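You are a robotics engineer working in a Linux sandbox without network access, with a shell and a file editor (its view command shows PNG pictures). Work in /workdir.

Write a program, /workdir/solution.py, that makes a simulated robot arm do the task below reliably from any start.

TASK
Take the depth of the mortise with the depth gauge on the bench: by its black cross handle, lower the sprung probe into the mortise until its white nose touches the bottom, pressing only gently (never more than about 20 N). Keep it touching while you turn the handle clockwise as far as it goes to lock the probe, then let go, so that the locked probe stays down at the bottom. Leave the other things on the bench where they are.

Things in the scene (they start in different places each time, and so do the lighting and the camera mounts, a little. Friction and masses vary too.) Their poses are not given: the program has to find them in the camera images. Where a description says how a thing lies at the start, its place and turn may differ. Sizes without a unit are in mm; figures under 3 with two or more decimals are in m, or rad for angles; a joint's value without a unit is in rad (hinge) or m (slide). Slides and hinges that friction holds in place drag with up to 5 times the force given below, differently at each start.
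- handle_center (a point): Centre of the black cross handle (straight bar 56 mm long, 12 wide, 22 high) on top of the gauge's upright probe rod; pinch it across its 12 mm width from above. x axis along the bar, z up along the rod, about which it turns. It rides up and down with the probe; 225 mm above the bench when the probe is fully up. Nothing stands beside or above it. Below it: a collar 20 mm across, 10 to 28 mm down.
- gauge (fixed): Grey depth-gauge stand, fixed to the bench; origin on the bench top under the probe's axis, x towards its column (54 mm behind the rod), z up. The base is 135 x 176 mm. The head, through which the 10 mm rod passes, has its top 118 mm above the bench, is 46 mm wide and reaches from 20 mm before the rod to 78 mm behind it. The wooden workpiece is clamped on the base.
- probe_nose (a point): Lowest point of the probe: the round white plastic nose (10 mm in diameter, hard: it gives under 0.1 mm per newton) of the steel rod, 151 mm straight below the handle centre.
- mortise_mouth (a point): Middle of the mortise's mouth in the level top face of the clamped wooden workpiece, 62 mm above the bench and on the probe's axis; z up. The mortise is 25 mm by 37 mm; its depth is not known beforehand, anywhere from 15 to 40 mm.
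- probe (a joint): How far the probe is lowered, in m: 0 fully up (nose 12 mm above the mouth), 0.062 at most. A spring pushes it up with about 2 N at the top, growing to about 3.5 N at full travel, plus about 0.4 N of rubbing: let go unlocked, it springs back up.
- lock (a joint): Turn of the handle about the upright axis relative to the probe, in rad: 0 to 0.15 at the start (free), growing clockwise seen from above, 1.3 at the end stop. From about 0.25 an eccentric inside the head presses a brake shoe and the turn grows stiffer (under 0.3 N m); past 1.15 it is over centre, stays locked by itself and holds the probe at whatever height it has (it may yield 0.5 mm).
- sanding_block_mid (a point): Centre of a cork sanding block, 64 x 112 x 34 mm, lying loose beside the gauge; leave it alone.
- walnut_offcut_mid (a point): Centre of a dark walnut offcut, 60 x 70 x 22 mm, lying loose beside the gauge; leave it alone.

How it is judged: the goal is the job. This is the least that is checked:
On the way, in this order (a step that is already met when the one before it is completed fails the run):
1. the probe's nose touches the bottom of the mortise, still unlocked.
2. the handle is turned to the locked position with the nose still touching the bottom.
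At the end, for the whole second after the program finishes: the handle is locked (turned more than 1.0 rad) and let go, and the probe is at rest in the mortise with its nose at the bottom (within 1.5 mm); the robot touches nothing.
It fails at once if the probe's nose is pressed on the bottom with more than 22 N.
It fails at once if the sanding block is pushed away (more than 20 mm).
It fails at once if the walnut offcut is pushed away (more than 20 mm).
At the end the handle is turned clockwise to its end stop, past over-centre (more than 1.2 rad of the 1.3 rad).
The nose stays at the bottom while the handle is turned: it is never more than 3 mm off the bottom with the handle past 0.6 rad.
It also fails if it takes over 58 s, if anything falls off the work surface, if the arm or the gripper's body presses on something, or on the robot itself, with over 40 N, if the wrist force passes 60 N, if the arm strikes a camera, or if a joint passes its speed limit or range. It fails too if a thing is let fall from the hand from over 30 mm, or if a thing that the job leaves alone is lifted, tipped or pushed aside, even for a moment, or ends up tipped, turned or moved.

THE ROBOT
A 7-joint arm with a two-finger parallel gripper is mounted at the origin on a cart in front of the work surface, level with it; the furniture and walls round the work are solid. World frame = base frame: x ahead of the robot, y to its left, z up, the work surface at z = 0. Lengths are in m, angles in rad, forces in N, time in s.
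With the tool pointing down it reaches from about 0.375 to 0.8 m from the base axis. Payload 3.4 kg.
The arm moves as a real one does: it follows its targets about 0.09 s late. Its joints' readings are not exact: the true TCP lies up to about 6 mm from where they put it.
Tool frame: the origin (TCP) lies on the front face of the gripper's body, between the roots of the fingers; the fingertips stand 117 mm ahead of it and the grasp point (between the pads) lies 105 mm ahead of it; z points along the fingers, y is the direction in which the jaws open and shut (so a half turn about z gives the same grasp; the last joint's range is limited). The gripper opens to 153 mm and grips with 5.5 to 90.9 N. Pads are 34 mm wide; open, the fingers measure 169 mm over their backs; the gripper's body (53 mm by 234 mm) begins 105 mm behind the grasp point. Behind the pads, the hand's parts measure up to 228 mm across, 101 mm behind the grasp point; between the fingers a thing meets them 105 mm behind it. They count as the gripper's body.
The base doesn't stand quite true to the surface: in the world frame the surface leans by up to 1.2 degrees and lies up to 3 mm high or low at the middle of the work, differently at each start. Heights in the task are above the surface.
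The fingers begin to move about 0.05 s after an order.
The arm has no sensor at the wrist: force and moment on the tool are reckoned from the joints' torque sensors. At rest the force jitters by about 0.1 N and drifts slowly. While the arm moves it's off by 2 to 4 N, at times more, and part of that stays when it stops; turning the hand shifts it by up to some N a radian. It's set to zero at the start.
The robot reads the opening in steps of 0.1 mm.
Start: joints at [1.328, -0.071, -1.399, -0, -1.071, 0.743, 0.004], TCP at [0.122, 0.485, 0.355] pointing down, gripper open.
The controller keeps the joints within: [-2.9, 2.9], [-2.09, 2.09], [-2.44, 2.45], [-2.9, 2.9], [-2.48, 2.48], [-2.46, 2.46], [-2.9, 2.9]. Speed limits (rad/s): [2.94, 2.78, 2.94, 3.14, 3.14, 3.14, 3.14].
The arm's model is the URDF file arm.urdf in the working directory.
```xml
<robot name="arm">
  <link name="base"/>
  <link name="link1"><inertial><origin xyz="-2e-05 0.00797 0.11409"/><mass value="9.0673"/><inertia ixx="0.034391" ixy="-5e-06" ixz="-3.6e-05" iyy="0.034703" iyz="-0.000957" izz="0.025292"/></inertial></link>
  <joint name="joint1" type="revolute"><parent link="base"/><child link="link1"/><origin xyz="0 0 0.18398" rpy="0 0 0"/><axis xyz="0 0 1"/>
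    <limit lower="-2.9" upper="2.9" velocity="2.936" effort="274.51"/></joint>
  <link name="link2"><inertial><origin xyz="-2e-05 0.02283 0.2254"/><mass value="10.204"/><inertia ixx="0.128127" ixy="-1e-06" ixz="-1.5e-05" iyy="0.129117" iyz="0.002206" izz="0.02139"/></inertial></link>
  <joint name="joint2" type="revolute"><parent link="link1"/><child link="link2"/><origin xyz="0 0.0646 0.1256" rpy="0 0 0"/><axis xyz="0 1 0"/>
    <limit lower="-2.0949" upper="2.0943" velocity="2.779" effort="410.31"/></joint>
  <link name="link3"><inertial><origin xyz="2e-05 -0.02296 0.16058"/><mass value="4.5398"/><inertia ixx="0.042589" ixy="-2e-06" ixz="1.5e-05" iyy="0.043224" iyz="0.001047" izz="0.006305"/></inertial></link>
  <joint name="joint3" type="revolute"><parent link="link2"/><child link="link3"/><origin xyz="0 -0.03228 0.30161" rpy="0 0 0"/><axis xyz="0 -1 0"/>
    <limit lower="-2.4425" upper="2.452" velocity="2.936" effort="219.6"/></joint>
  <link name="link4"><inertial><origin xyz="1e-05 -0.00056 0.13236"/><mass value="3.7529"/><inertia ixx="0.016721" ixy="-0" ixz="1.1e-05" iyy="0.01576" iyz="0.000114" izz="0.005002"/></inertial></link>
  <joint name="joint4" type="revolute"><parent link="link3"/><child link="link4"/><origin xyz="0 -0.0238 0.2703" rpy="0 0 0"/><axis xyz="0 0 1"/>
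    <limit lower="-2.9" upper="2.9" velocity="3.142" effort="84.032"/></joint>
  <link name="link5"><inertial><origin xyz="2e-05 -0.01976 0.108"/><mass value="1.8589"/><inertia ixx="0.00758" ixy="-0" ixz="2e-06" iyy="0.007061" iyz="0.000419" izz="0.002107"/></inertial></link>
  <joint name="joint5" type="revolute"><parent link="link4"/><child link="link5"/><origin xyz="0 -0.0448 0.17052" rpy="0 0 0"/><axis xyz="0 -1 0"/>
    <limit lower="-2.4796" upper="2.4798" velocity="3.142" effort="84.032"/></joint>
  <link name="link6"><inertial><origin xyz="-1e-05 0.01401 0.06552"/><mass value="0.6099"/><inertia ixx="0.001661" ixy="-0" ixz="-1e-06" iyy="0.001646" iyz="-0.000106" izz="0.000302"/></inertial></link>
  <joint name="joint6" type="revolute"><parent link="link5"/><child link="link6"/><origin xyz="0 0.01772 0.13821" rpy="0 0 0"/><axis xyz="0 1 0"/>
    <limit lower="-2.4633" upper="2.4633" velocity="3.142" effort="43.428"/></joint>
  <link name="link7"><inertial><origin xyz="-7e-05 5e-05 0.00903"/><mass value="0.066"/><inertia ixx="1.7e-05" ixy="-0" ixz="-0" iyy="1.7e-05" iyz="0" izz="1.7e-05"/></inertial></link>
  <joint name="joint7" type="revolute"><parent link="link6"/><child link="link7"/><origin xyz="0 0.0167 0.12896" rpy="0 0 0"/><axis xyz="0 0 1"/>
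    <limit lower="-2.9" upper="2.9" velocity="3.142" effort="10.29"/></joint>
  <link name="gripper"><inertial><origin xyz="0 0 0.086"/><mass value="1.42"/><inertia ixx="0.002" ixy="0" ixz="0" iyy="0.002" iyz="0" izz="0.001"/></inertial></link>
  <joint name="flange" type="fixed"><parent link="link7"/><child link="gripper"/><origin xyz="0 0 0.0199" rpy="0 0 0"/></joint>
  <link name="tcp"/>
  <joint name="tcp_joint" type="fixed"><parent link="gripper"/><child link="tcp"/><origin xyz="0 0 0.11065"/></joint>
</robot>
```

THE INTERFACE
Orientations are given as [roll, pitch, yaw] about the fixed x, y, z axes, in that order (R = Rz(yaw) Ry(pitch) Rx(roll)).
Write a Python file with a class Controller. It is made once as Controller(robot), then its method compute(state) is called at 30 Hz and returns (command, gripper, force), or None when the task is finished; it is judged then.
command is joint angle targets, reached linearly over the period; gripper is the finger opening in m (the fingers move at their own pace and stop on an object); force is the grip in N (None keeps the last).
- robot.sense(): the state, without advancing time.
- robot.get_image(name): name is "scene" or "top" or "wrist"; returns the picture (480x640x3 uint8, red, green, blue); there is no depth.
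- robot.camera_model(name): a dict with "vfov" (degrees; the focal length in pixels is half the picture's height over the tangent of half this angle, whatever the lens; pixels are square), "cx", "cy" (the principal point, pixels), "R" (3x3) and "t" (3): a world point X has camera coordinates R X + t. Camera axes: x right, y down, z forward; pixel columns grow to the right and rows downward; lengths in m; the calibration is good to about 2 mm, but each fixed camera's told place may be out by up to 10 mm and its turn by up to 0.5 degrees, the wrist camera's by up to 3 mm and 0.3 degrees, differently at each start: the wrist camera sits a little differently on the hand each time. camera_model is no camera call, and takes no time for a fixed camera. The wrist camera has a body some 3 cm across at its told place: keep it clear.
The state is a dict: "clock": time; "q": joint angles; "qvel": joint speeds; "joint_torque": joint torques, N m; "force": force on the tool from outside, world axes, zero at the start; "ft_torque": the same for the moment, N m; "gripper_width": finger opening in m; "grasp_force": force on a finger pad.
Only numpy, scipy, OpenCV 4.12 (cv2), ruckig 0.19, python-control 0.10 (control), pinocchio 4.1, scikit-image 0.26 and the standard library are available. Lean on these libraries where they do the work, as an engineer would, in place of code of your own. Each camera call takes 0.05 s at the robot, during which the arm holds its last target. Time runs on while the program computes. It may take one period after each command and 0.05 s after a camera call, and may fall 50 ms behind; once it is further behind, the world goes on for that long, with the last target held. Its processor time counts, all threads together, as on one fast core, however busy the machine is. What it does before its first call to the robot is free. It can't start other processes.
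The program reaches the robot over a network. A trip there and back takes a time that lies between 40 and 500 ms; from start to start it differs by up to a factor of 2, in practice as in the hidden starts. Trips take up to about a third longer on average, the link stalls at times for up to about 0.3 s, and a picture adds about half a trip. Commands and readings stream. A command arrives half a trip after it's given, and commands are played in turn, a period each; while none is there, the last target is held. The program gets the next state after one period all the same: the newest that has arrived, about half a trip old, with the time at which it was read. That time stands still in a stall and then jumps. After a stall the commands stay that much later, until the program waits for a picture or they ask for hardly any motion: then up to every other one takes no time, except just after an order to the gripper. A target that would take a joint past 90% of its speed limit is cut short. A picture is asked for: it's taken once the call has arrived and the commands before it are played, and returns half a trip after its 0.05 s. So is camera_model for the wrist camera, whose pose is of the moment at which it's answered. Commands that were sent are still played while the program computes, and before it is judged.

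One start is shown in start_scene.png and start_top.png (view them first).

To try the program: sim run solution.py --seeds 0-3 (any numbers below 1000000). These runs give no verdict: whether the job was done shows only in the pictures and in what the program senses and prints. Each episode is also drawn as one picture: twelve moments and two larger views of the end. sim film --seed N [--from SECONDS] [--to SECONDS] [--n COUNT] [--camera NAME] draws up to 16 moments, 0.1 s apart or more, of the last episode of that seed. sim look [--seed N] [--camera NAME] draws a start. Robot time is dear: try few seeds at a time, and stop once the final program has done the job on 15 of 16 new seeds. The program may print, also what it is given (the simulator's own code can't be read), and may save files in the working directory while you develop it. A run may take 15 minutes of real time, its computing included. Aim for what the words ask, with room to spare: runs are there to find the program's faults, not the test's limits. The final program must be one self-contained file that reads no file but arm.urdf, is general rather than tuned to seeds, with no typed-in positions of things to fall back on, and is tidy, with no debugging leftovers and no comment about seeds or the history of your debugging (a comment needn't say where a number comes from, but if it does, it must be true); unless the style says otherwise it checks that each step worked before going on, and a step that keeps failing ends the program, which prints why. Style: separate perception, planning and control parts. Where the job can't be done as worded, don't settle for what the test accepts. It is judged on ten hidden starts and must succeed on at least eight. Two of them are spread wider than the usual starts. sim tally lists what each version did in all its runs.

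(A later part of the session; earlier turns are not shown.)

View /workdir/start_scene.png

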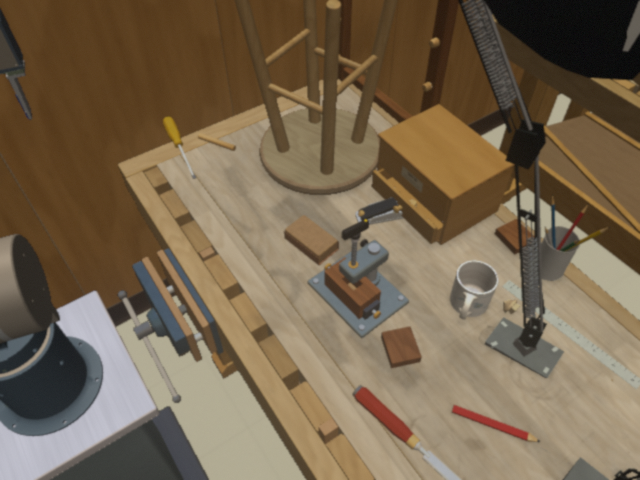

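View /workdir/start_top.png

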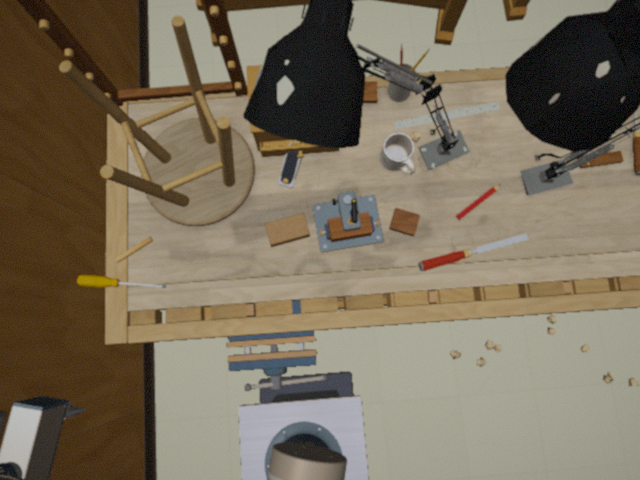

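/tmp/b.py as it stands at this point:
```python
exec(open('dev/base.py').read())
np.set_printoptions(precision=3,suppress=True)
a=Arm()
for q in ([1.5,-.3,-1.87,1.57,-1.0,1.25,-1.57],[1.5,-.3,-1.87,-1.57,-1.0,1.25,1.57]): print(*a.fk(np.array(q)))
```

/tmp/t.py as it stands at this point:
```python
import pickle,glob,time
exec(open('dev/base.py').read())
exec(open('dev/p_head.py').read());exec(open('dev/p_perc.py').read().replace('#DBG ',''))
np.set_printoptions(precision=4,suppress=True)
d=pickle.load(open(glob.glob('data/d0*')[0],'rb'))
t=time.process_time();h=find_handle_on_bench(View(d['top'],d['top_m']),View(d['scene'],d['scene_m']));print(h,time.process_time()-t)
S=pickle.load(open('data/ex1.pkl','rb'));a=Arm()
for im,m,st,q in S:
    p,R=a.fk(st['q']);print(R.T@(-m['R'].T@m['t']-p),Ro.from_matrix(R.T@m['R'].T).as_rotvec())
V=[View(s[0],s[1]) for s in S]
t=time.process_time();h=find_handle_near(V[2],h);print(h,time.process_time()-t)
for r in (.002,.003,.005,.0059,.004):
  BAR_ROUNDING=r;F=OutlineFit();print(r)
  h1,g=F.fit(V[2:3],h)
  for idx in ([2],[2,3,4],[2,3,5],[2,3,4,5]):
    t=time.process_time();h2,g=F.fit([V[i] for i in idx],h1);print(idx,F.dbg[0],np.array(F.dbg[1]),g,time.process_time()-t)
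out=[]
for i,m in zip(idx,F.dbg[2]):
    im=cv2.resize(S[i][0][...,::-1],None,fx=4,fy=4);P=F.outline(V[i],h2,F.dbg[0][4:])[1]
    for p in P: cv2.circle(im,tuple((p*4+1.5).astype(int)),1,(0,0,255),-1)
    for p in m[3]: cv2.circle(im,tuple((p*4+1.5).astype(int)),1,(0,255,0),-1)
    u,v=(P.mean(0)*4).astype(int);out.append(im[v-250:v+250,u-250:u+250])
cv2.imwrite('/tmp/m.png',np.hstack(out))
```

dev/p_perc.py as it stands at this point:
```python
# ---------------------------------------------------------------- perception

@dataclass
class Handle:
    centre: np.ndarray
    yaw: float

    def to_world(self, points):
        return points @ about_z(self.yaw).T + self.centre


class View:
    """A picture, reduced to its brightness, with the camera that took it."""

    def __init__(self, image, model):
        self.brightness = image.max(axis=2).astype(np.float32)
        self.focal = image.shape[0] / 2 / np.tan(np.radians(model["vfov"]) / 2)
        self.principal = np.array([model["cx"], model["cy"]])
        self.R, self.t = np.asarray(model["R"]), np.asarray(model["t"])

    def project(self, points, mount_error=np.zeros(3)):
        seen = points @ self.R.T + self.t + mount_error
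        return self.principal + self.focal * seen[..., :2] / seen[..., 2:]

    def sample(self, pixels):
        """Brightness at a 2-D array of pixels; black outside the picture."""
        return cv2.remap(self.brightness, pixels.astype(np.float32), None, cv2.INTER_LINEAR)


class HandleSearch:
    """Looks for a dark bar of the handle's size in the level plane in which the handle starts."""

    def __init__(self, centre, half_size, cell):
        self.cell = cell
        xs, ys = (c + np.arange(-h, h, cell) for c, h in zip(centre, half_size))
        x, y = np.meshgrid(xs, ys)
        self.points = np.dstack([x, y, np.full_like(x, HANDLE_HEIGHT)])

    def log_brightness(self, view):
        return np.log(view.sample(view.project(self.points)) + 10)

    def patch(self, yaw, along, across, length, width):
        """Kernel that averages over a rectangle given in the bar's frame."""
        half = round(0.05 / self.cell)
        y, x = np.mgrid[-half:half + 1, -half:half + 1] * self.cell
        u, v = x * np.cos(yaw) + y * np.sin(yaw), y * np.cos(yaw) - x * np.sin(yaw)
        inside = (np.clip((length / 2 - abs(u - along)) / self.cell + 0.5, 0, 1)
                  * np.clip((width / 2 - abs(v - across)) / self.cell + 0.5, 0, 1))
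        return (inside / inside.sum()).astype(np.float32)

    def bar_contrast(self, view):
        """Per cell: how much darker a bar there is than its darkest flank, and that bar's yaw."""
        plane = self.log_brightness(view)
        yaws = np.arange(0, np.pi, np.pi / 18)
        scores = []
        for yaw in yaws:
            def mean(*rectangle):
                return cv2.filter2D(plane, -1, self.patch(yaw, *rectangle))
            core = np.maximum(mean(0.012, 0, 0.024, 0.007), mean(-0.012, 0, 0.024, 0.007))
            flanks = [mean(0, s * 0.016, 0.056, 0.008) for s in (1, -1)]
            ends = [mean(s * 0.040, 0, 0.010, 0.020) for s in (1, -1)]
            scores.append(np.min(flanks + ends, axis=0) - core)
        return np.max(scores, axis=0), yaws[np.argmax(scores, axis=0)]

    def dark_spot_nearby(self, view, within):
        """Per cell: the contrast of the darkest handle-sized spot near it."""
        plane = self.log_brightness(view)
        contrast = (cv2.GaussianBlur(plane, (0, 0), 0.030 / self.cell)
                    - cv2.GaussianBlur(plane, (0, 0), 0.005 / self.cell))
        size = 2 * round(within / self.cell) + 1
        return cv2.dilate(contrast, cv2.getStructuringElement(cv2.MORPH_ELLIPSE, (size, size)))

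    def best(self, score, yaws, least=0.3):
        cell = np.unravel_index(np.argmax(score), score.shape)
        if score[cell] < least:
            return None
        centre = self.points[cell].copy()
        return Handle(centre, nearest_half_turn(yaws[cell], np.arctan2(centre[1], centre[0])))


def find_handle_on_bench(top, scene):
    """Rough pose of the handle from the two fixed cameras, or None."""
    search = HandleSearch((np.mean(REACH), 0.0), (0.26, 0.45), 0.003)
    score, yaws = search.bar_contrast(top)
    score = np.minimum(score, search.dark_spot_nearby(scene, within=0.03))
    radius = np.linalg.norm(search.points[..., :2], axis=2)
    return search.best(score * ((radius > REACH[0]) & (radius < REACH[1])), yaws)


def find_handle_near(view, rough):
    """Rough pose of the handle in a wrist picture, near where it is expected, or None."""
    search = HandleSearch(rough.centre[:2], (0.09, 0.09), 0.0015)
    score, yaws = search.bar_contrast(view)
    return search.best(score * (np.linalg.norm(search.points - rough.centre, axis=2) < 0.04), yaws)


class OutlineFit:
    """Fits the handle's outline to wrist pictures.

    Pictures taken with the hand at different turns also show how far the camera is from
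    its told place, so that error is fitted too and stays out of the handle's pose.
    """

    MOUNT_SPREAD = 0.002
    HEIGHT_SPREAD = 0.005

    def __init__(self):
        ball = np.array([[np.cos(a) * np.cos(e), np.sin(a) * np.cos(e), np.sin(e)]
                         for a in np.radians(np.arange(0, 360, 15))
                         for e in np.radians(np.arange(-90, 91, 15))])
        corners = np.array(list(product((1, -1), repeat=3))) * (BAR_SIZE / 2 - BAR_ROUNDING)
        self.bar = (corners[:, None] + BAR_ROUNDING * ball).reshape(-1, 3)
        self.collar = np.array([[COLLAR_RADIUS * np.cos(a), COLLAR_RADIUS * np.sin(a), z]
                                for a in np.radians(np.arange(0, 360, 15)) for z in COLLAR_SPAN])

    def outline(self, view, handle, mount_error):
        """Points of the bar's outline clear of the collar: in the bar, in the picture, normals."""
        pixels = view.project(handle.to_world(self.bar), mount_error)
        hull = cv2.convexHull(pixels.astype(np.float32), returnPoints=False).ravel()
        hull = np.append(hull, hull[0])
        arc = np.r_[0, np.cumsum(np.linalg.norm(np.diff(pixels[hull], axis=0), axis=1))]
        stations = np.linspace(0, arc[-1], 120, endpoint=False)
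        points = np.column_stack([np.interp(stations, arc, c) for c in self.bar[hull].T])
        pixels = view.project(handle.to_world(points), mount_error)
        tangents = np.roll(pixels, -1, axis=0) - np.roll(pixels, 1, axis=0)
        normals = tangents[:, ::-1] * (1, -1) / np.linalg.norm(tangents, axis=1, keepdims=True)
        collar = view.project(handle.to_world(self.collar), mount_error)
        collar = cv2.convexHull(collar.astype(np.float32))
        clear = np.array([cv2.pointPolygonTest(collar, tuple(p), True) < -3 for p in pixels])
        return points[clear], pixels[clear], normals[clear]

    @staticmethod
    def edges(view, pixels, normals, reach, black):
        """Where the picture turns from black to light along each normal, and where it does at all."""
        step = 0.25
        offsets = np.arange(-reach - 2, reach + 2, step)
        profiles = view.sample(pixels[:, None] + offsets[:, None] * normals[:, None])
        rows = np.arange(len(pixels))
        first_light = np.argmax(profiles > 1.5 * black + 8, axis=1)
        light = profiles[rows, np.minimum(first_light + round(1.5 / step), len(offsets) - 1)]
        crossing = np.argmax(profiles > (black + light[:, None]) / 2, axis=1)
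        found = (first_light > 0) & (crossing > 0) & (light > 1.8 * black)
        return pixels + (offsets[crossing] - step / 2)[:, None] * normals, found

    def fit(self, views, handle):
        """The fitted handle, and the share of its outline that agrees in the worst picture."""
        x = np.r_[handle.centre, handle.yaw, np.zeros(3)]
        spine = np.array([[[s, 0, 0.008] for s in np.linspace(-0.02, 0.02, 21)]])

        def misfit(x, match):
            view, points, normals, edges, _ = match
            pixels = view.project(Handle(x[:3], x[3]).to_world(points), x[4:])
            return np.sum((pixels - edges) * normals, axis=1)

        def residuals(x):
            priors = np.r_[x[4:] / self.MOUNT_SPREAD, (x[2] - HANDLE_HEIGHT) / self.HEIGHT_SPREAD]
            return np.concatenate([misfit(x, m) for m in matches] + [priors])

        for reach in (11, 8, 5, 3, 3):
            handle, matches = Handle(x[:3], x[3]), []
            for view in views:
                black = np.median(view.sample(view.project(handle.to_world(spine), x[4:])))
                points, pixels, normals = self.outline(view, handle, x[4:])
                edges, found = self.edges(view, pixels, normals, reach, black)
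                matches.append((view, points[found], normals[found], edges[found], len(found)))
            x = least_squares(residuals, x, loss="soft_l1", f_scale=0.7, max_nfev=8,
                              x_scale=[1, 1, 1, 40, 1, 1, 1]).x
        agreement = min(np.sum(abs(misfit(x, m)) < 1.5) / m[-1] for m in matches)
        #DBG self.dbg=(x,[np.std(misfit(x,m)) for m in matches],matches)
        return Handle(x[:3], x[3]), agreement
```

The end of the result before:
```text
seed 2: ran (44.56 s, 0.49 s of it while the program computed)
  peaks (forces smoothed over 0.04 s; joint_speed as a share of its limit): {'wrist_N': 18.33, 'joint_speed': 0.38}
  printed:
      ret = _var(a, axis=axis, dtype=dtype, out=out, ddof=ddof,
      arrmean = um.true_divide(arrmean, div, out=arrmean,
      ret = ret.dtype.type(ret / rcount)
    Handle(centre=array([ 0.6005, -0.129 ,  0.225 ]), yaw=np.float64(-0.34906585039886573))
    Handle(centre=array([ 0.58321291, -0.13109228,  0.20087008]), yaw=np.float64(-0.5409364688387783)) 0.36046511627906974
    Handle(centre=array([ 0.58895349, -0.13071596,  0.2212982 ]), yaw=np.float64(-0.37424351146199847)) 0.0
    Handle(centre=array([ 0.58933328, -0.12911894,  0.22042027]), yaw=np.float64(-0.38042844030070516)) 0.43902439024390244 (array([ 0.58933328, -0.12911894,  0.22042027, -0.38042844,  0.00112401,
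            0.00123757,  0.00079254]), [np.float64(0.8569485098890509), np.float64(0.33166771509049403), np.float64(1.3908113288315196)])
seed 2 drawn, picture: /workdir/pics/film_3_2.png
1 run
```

```bash
cd /workdir; cat > dev/plot.py <<'E'
import sys,pickle,glob,cv2
import matplotlib;matplotlib.use('Agg');import matplotlib.pyplot as plt
exec(open('dev/base.py').read())
class U(pickle.Unpickler):
    def find_class(s,m,n):
        return type(n,(),{}) if n=='HandPose' else super().find_class(m,n)
f=sorted(glob.glob('data/log_*'))[int(sys.argv[1]) if len(sys.argv)>1 else -1]
L,P=U(open(f,'rb')).load();a=Arm()
L=[l for l in L if l[2] is not None]
i0=next(i for i,l in enumerate(L) if l[0]);L=L[i0:]
t=np.array([l[1]['clock'] for l in L]);g=lambda k:np.array([l[1][k] for l in L])
p=np.array([a.fk(l[1]['q'])[0] for l in L]);pc=np.array([a.fk(l[2][0])[0] for l in L])
fig,A=plt.subplots(6,1,figsize=(18,14),sharex=True)
A[0].plot(t,g('force'));A[0].legend('xyz');A[1].plot(t,g('ft_torque'));A[2].plot(t,(p-p[0])[:,2]*1e3,t,(pc-p[0])[:,2]*1e3)
A[3].plot(t,(p-p[0])[:,:2]*1e3,t,(pc-p[0])[:,:2]*1e3);A[4].plot(t,g('q')[:,6],t,[l[2][0][6] for l in L]);A[5].plot(t,np.minimum(g('gripper_width')*1e3,20),t,g('grasp_force'))
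for i in range(len(L)):
    if i==0 or L[i][0]!=L[i-1][0]:
        for x in A:x.axvline(t[i],c='k',lw=.4)
        A[0].text(t[i],0,L[i][0],rotation=90)
for x in A:x.grid()
plt.tight_layout();plt.savefig('/tmp/p.png',dpi=100)
I=[p[1][...,::-1] for p in P];I+=[I[0]*0]*(-len(I)%3)
cv2.imwrite('/tmp/m.png',np.vstack([np.hstack(I[i:i+3]) for i in range(0,len(I),3)]))
E
python dev/plot.py
```

View /tmp/m.png

View /tmp/p.png

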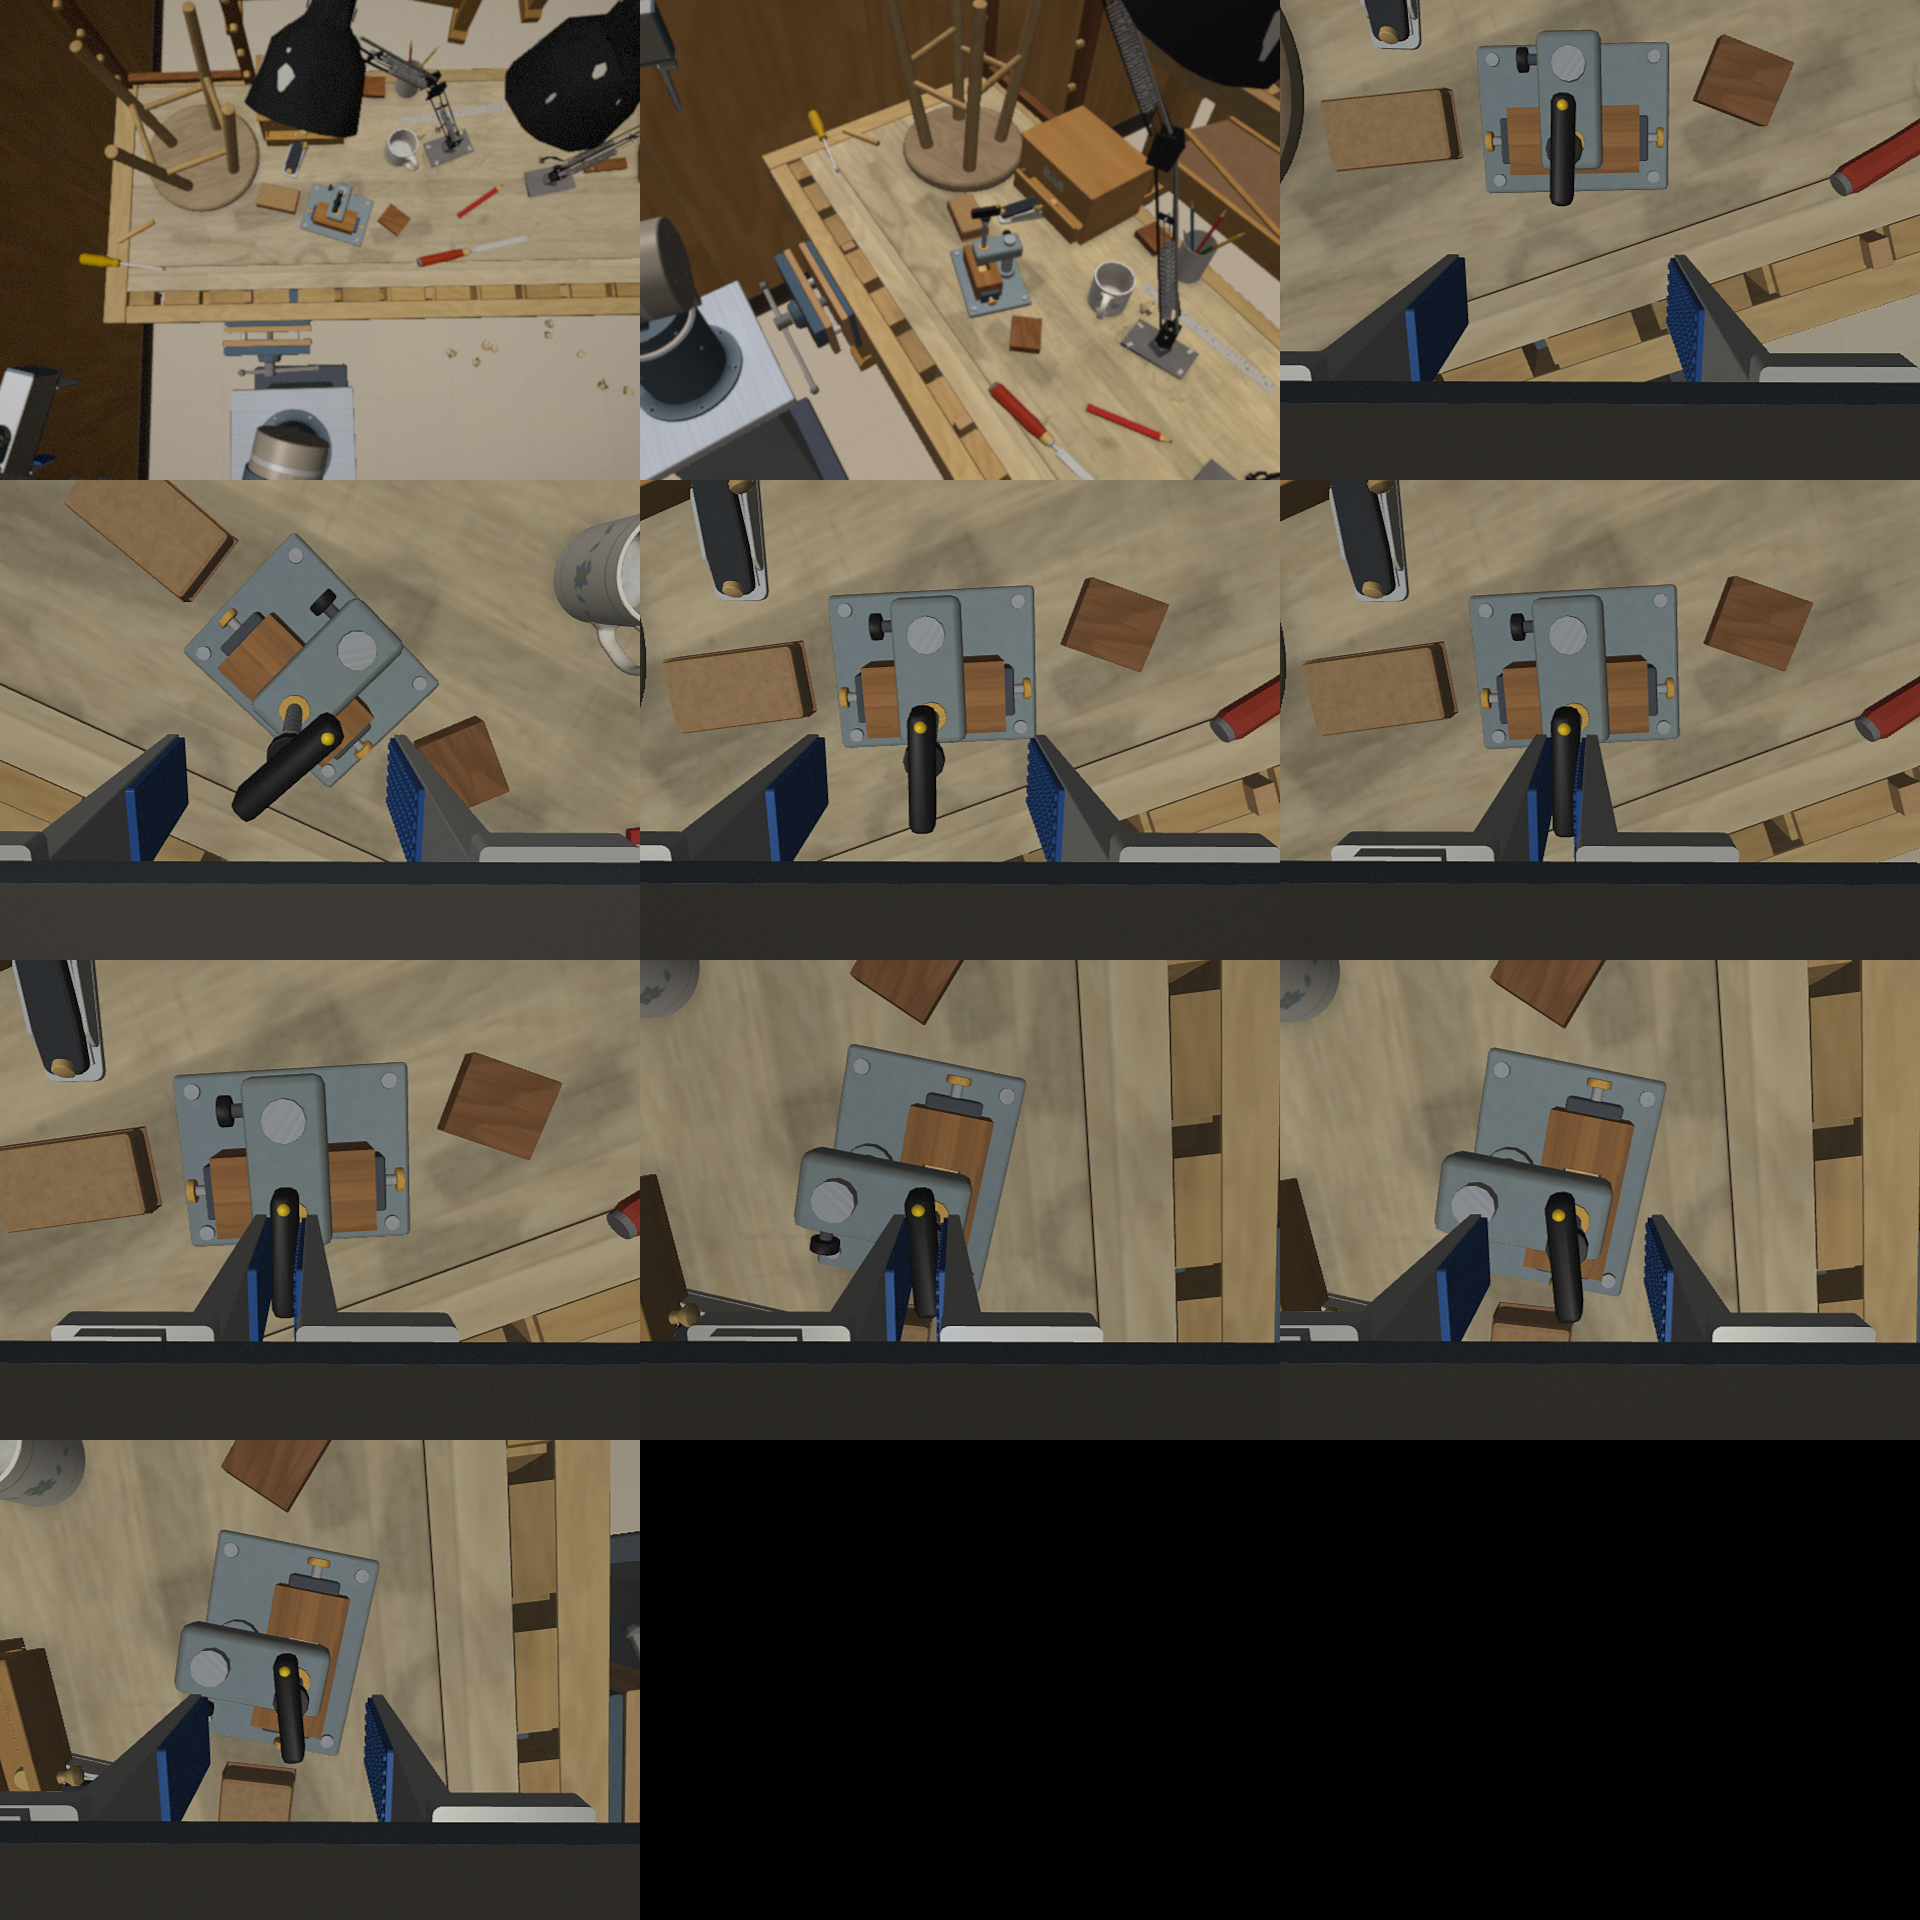

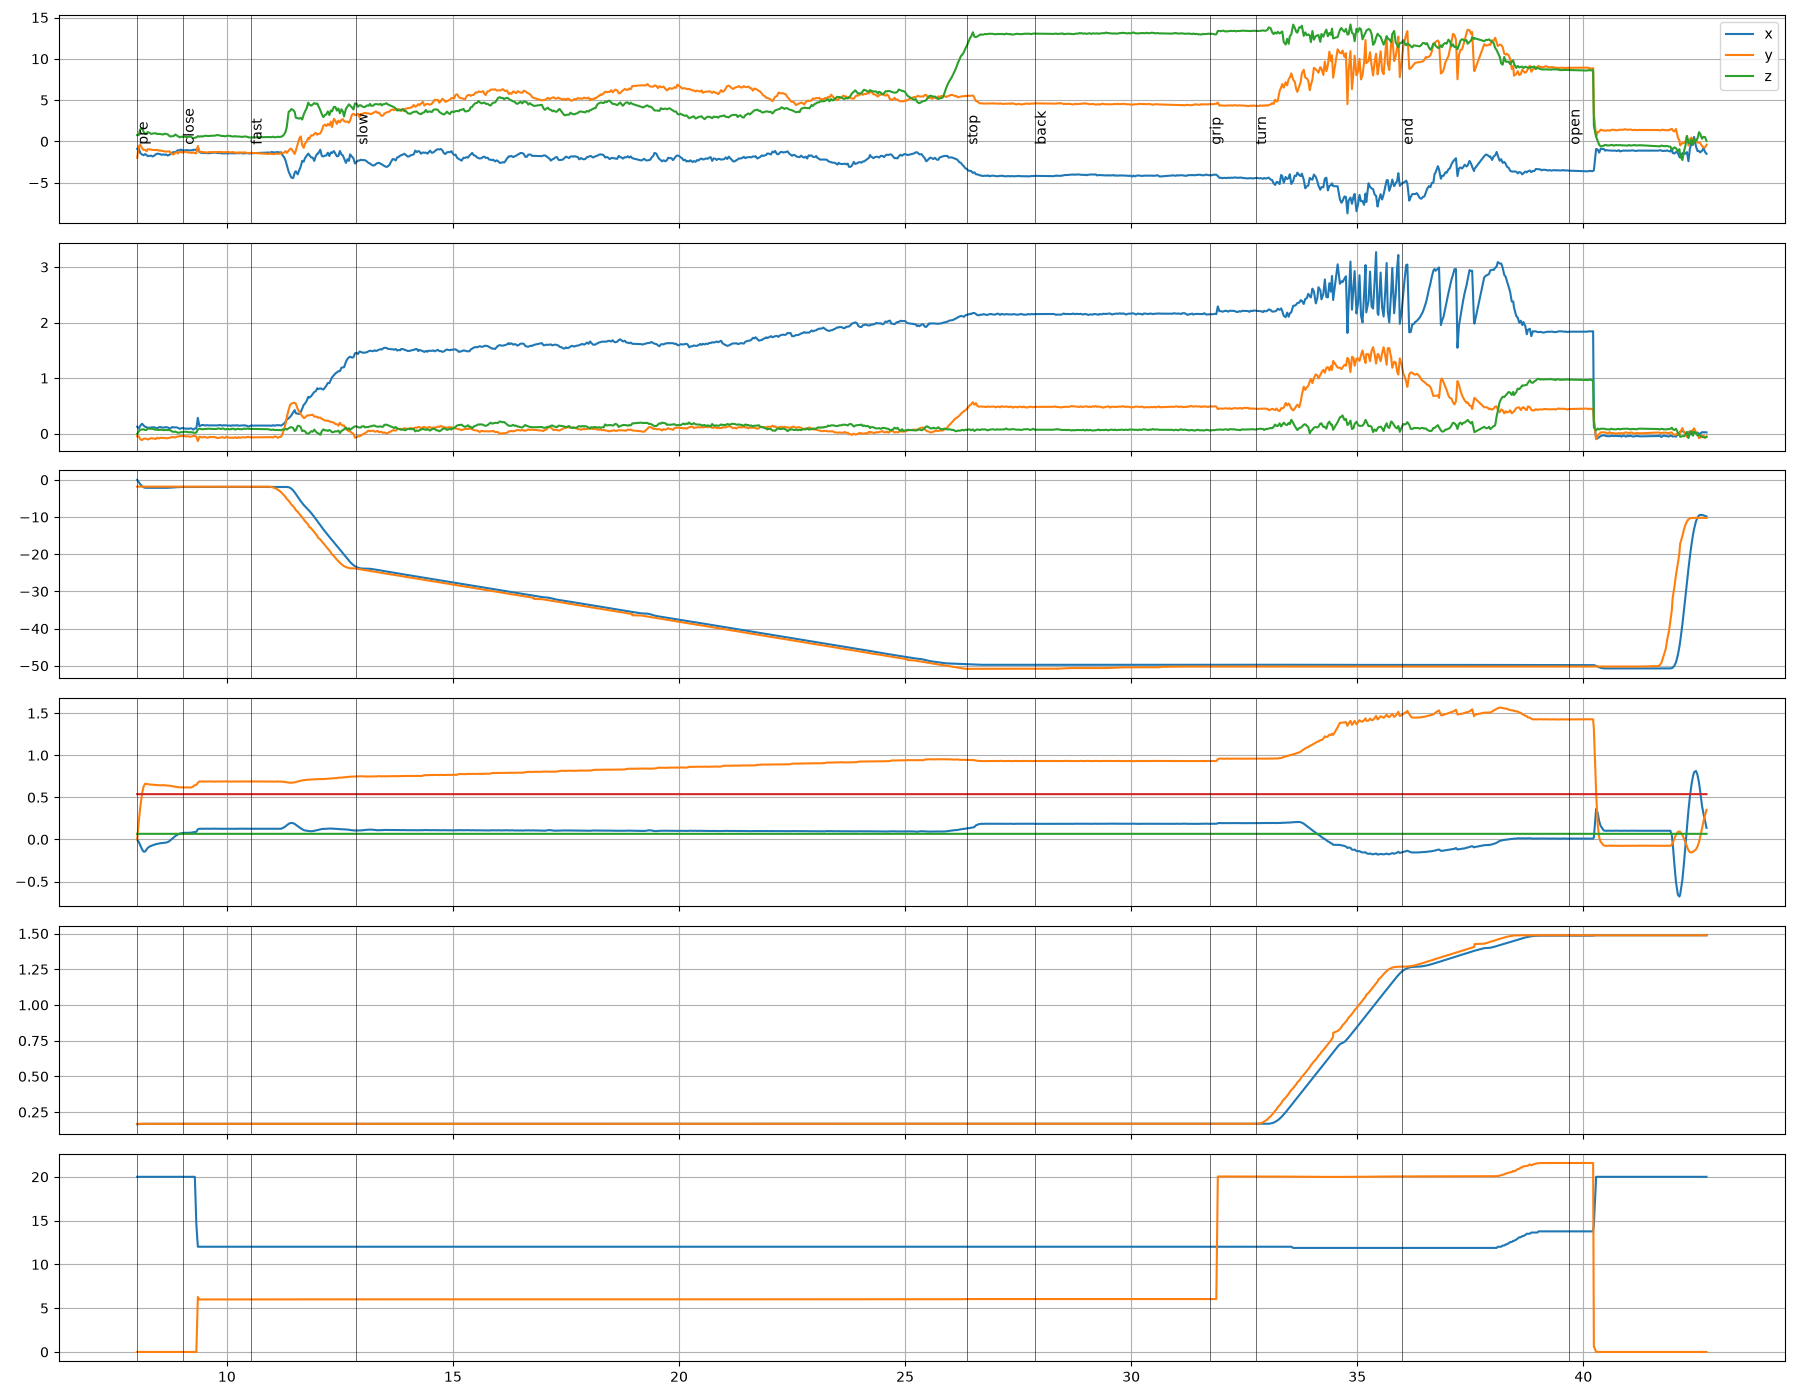

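```bash
cd /workdir; cat > /tmp/t2.py <<'E'
import sys;sys.argv=['']
exec(open('dev/plot.py').read().split('fig,A')[0])
np.set_printoptions(linewidth=200,precision=2,suppress=True)
for i,v in ((2,115),(2,190),(4,245),(4,330)): print(P[i][1].max(2)[v,262:302])
print(P[3][1].max(2)[280:335,260])
m=np.array([l[0] in('slow','stop','back') for l in L]);fig,A=plt.subplots(1,2,figsize=(16,6))
z=(p-p[0])[m,2]*1e3;F=g('force')[m,2];A[0].plot(z,F,'.-');A[1].plot(z[-200:],F[-200:],'.-');plt.savefig('/tmp/p.png')
E
python /tmp/t2.py
```

View /tmp/p.png

```text
[117 114 115 116 117 119 120 127  89  23  23  30  38  41  47  58  59  54  49  48  41  41  34  29  27  22  29  26  23  20  23  14  10  49 105 118 116 114 117 116]
[100 103 101 102 103 102 106  81  35  24  29  39  46  51  64  65  61  60  53  48  43  41  30  34  30  25  27  19  23  24  22   4  77  94  85  85  84  84  81  79]
[124 123 123 131 103  46  20  34  37  44  49  60 148 189 190 192 191 189 182 172 160 144 131 107  62  28  24  21  20  22  20  11   7  19  37  68 127 173 179 182]
[147 149 152 148 149 160 110  28  24  33  36  41  46  47  52  49  46  49  44  42  42  38  38  35  27  22  28  21  19  17  25  23  19   5  96 140 147 143 139 141]
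[146 148 148 150 149 158 129  66  18   7  24  17  24  20  19  27  20  24  26  27  24  32  27  32  31  39  37  32  42  38  42  40  43  41  40  41  35  36  32  38  35  30  27  25  18  27  32  28  25
  23  18  19   2  87 133]
```

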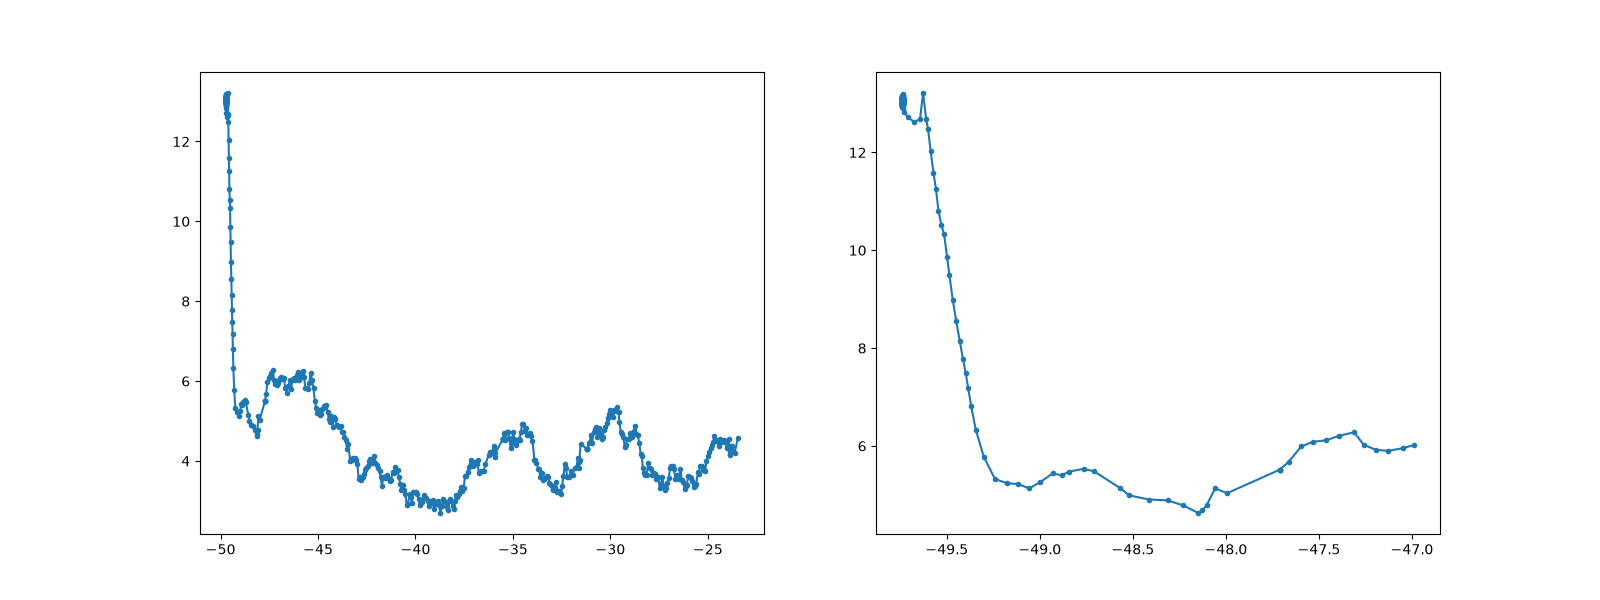

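```bash
cd /workdir; python - <<'E'
s=open('dev/p_perc.py').read()
a=s.index('    @staticmethod\n    def edges');b=s.index('        def misfit')
s=s[:a]+'''    @staticmethod
    def edges(view, pixels, normals, reach):
        """The sharpest step from dark to light along each normal, and whether it is a clear one."""
        step, span = 0.25, 4
        offsets = np.arange(-reach - 1, reach + 1 + step, step)
        profiles = view.sample(pixels[:, None] + offsets[:, None] * normals[:, None])
        inner, outer, offsets = profiles[:, :-2 * span], profiles[:, 2 * span:], offsets[span:-span]
        ratio = (outer + 15) / (inner + 15)
        near_peak = abs(offsets - offsets[np.argmax(ratio, axis=1), None]) <= 1.5
        weights = near_peak * np.maximum(outer - inner, 1e-3) ** 2
        distance = weights @ offsets / weights.sum(axis=1)
        return pixels + distance[:, None] * normals, ratio.max(axis=1) > 1.5

    def fit(self, views, handle):
        """The fitted handle, and the share of its outline that agrees in the worst picture."""
        x = np.r_[handle.centre, handle.yaw, np.zeros(3)]

'''+s[b:]
s=s.replace('''                black = np.median(view.sample(view.project(handle.to_world(spine), x[4:])))\n''','').replace('reach, black)','reach)')
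open('dev/p_perc.py','w').write(s)
E
sed -i 's/for r in (.002,.003,.005,.0059,.004)/for r in (.004,.005,.0045)/' /tmp/t.py; python /tmp/t.py | tail -15
cat > /tmp/t3.py <<'E'
import sys;sys.argv=['']
exec(open('dev/plot.py').read().split('fig,A')[0])
exec(open('dev/p_head.py').read());exec(open('dev/p_perc.py').read().replace('#DBG ',''))
np.set_printoptions(precision=4,suppress=True)
V=[View(p[1],p[2]) for p in P];h=find_handle_on_bench(V[0],V[1]);h=find_handle_near(V[2],h);print(h);F=OutlineFit()
for n in (3,4,5):
    h,g=F.fit(V[2:n],h);print(F.dbg[0],np.array(F.dbg[1]),g)
rng=np.random.default_rng(0)
for k in range(12):
    h2,g=F.fit(V[2:3],Handle(h.centre+rng.uniform(-1,1,3)*[.005,.005,.008],h.yaw+rng.uniform(-.15,.15)));print(h2,g)
E
python /tmp/t3.py
```

```text
0.004
[2] [ 0.5537  0.0088  0.2203  0.2507  0.     -0.0001  0.0005] [0.3863] 0.9885057471264368 0.012002619999999853
[2, 3, 4] [ 0.5556  0.0065  0.2202  0.2488 -0.0022  0.0019  0.0009] [0.5587 0.4204 0.4182] 0.9306930693069307 0.025489040000000074
[2, 3, 5] [ 0.5555  0.0064  0.2203  0.2509 -0.0022  0.0017  0.0008] [0.5074 0.4428 0.1991] 0.9634146341463414 0.027836159999999888
[2, 3, 4, 5] [ 0.5555  0.0065  0.2201  0.2499 -0.0022  0.0019  0.0009] [0.5579 0.4332 0.448  0.2305] 0.9306930693069307 0.033433980000000085
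0.005
[2] [ 0.5542  0.0085  0.2236  0.2505  0.     -0.      0.0002] [0.5232] 0.9540229885057471 0.00999150999999987
[2, 3, 4] [ 0.5556  0.0063  0.2231  0.249  -0.0021  0.0013  0.0005] [0.4372 0.3761 0.5014] 0.8877551020408163 0.026075309999999963
[2, 3, 5] [ 0.5554  0.0064  0.2231  0.2511 -0.002   0.0011  0.0005] [0.4289 0.4018 0.2248] 0.9753086419753086 0.027034739999999946
[2, 3, 4, 5] [ 0.5554  0.0064  0.223   0.25   -0.002   0.0011  0.0005] [0.444  0.3896 0.5405 0.2495] 0.898989898989899 0.03202137999999999
0.0045
[2] [ 0.5539  0.0086  0.2219  0.2508  0.     -0.0001  0.0004] [0.3686] 0.9770114942528736 0.01098145000000006
[2, 3, 4] [ 0.5556  0.0064  0.2216  0.2489 -0.0022  0.0016  0.0007] [0.3894 0.3612 0.4391] 0.89 0.027323549999999974
[2, 3, 5] [ 0.5554  0.0064  0.2217  0.2511 -0.0021  0.0014  0.0007] [0.3885 0.3824 0.1614] 0.9634146341463414 0.024279200000000056
[2, 3, 4, 5] [ 0.5555  0.0064  0.2216  0.25   -0.0021  0.0015  0.0007] [0.3824 0.3835 0.4798 0.2069] 0.89 0.03239695999999981
Handle(centre=array([ 0.584, -0.132,  0.225]), yaw=np.float64(-0.34906585039886573))
[ 0.5874 -0.1301  0.2193 -0.3787 -0.     -0.0001  0.0005] [0.1656] 1.0
[ 0.5887 -0.1295  0.2196 -0.3764  0.001   0.0008  0.0007] [0.1757 0.2013] 1.0
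[ 0.5894 -0.1291  0.22   -0.3796  0.001   0.0015  0.0008] [1.0259 0.2686 1.2284] 0.7560975609756098
Handle(centre=array([ 0.5874, -0.1301,  0.2193]), yaw=np.float64(-0.3787476132364629)) 1.0
Handle(centre=array([ 0.5874, -0.1301,  0.2193]), yaw=np.float64(-0.3787315151612862)) 1.0
Handle(centre=array([ 0.588 , -0.1293,  0.2159]), yaw=np.float64(-0.41489686114379365)) 0.5517241379310345
Handle(centre=array([ 0.5874, -0.1301,  0.2192]), yaw=np.float64(-0.378609558937208)) 1.0
Handle(centre=array([ 0.5874, -0.1301,  0.2193]), yaw=np.float64(-0.37873804549559076)) 1.0
Handle(centre=array([ 0.5874, -0.1301,  0.2193]), yaw=np.float64(-0.3787576847415655)) 1.0
Handle(centre=array([ 0.5874, -0.1301,  0.2193]), yaw=np.float64(-0.3787342714876002)) 1.0
Handle(centre=array([ 0.5874, -0.1301,  0.2193]), yaw=np.float64(-0.37875046856337025)) 1.0
Handle(centre=array([ 0.5874, -0.1301,  0.2193]), yaw=np.float64(-0.37873704108732914)) 1.0
Handle(centre=array([ 0.5874, -0.1301,  0.2193]), yaw=np.float64(-0.37876238299939424)) 1.0
Handle(centre=array([ 0.5874, -0.1301,  0.2193]), yaw=np.float64(-0.37876316148367334)) 1.0
Handle(centre=array([ 0.5874, -0.1301,  0.2193]), yaw=np.float64(-0.3787551069888137)) 1.0
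```

```bash
cd /workdir; sed -i 's/for reach in (11, 8, 5, 3, 3)/for reach in (11, 11, 8, 8, 5, 3, 3)/' dev/p_perc.py; cat >> /tmp/t3.py <<'E'
for idx in ([2],[3],[4],[3,4],[2,4],[5],[9]):
    h2,g=F.fit([V[i] for i in idx],h);print(idx,F.dbg[0],np.array(F.dbg[1]),g)
E
python /tmp/t3.py | tail -19
```

```text
Handle(centre=array([ 0.5874, -0.1301,  0.2193]), yaw=np.float64(-0.3787412757859772)) 1.0
Handle(centre=array([ 0.5874, -0.1301,  0.2193]), yaw=np.float64(-0.37874473283343535)) 1.0
Handle(centre=array([ 0.5875, -0.1299,  0.2194]), yaw=np.float64(-0.38636699251994633)) 0.9770114942528736
Handle(centre=array([ 0.5874, -0.1301,  0.2193]), yaw=np.float64(-0.37876153739518936)) 1.0
Handle(centre=array([ 0.5874, -0.1301,  0.2193]), yaw=np.float64(-0.3787585617738752)) 1.0
Handle(centre=array([ 0.5874, -0.1301,  0.2193]), yaw=np.float64(-0.37873690570376645)) 1.0
Handle(centre=array([ 0.5874, -0.1301,  0.2193]), yaw=np.float64(-0.37873674613683167)) 1.0
Handle(centre=array([ 0.5874, -0.1301,  0.2193]), yaw=np.float64(-0.3787604524072787)) 1.0
Handle(centre=array([ 0.5874, -0.1301,  0.2193]), yaw=np.float64(-0.3787331721431182)) 1.0
Handle(centre=array([ 0.5874, -0.1301,  0.2193]), yaw=np.float64(-0.3787638557848302)) 1.0
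Handle(centre=array([ 0.5874, -0.1301,  0.2193]), yaw=np.float64(-0.37876615905356475)) 1.0
Handle(centre=array([ 0.5874, -0.1301,  0.2193]), yaw=np.float64(-0.37875746102157004)) 1.0
[2] [ 0.5874 -0.1301  0.2193 -0.3788 -0.     -0.0001  0.0005] [0.1657] 1.0
[3] [ 0.5883 -0.1308  0.2198 -0.3746 -0.     -0.0001  0.0005] [0.1915] 1.0
[4] [ 0.5877 -0.1289  0.2202 -0.3819  0.     -0.0001  0.0005] [0.4592] 0.9759036144578314
[3, 4] [ 0.5902 -0.1289  0.2198 -0.3777  0.0008  0.0023  0.0009] [0.2234 0.5495] 0.9397590361445783
[2, 4] [ 0.6261 -0.1436  0.2117 -0.3814  0.0004  0.0418  0.0011] [0.2076 0.518 ] 0.963855421686747
[5] [ 0.5882 -0.1277  0.2201 -0.4472  0.     -0.0001  0.0005] [1.2301] 0.5609756097560976
[9] [ 0.5919 -0.131   0.225  -0.5034 -0.      0.     -0.    ] [1.3967] 0.10784313725490197
```

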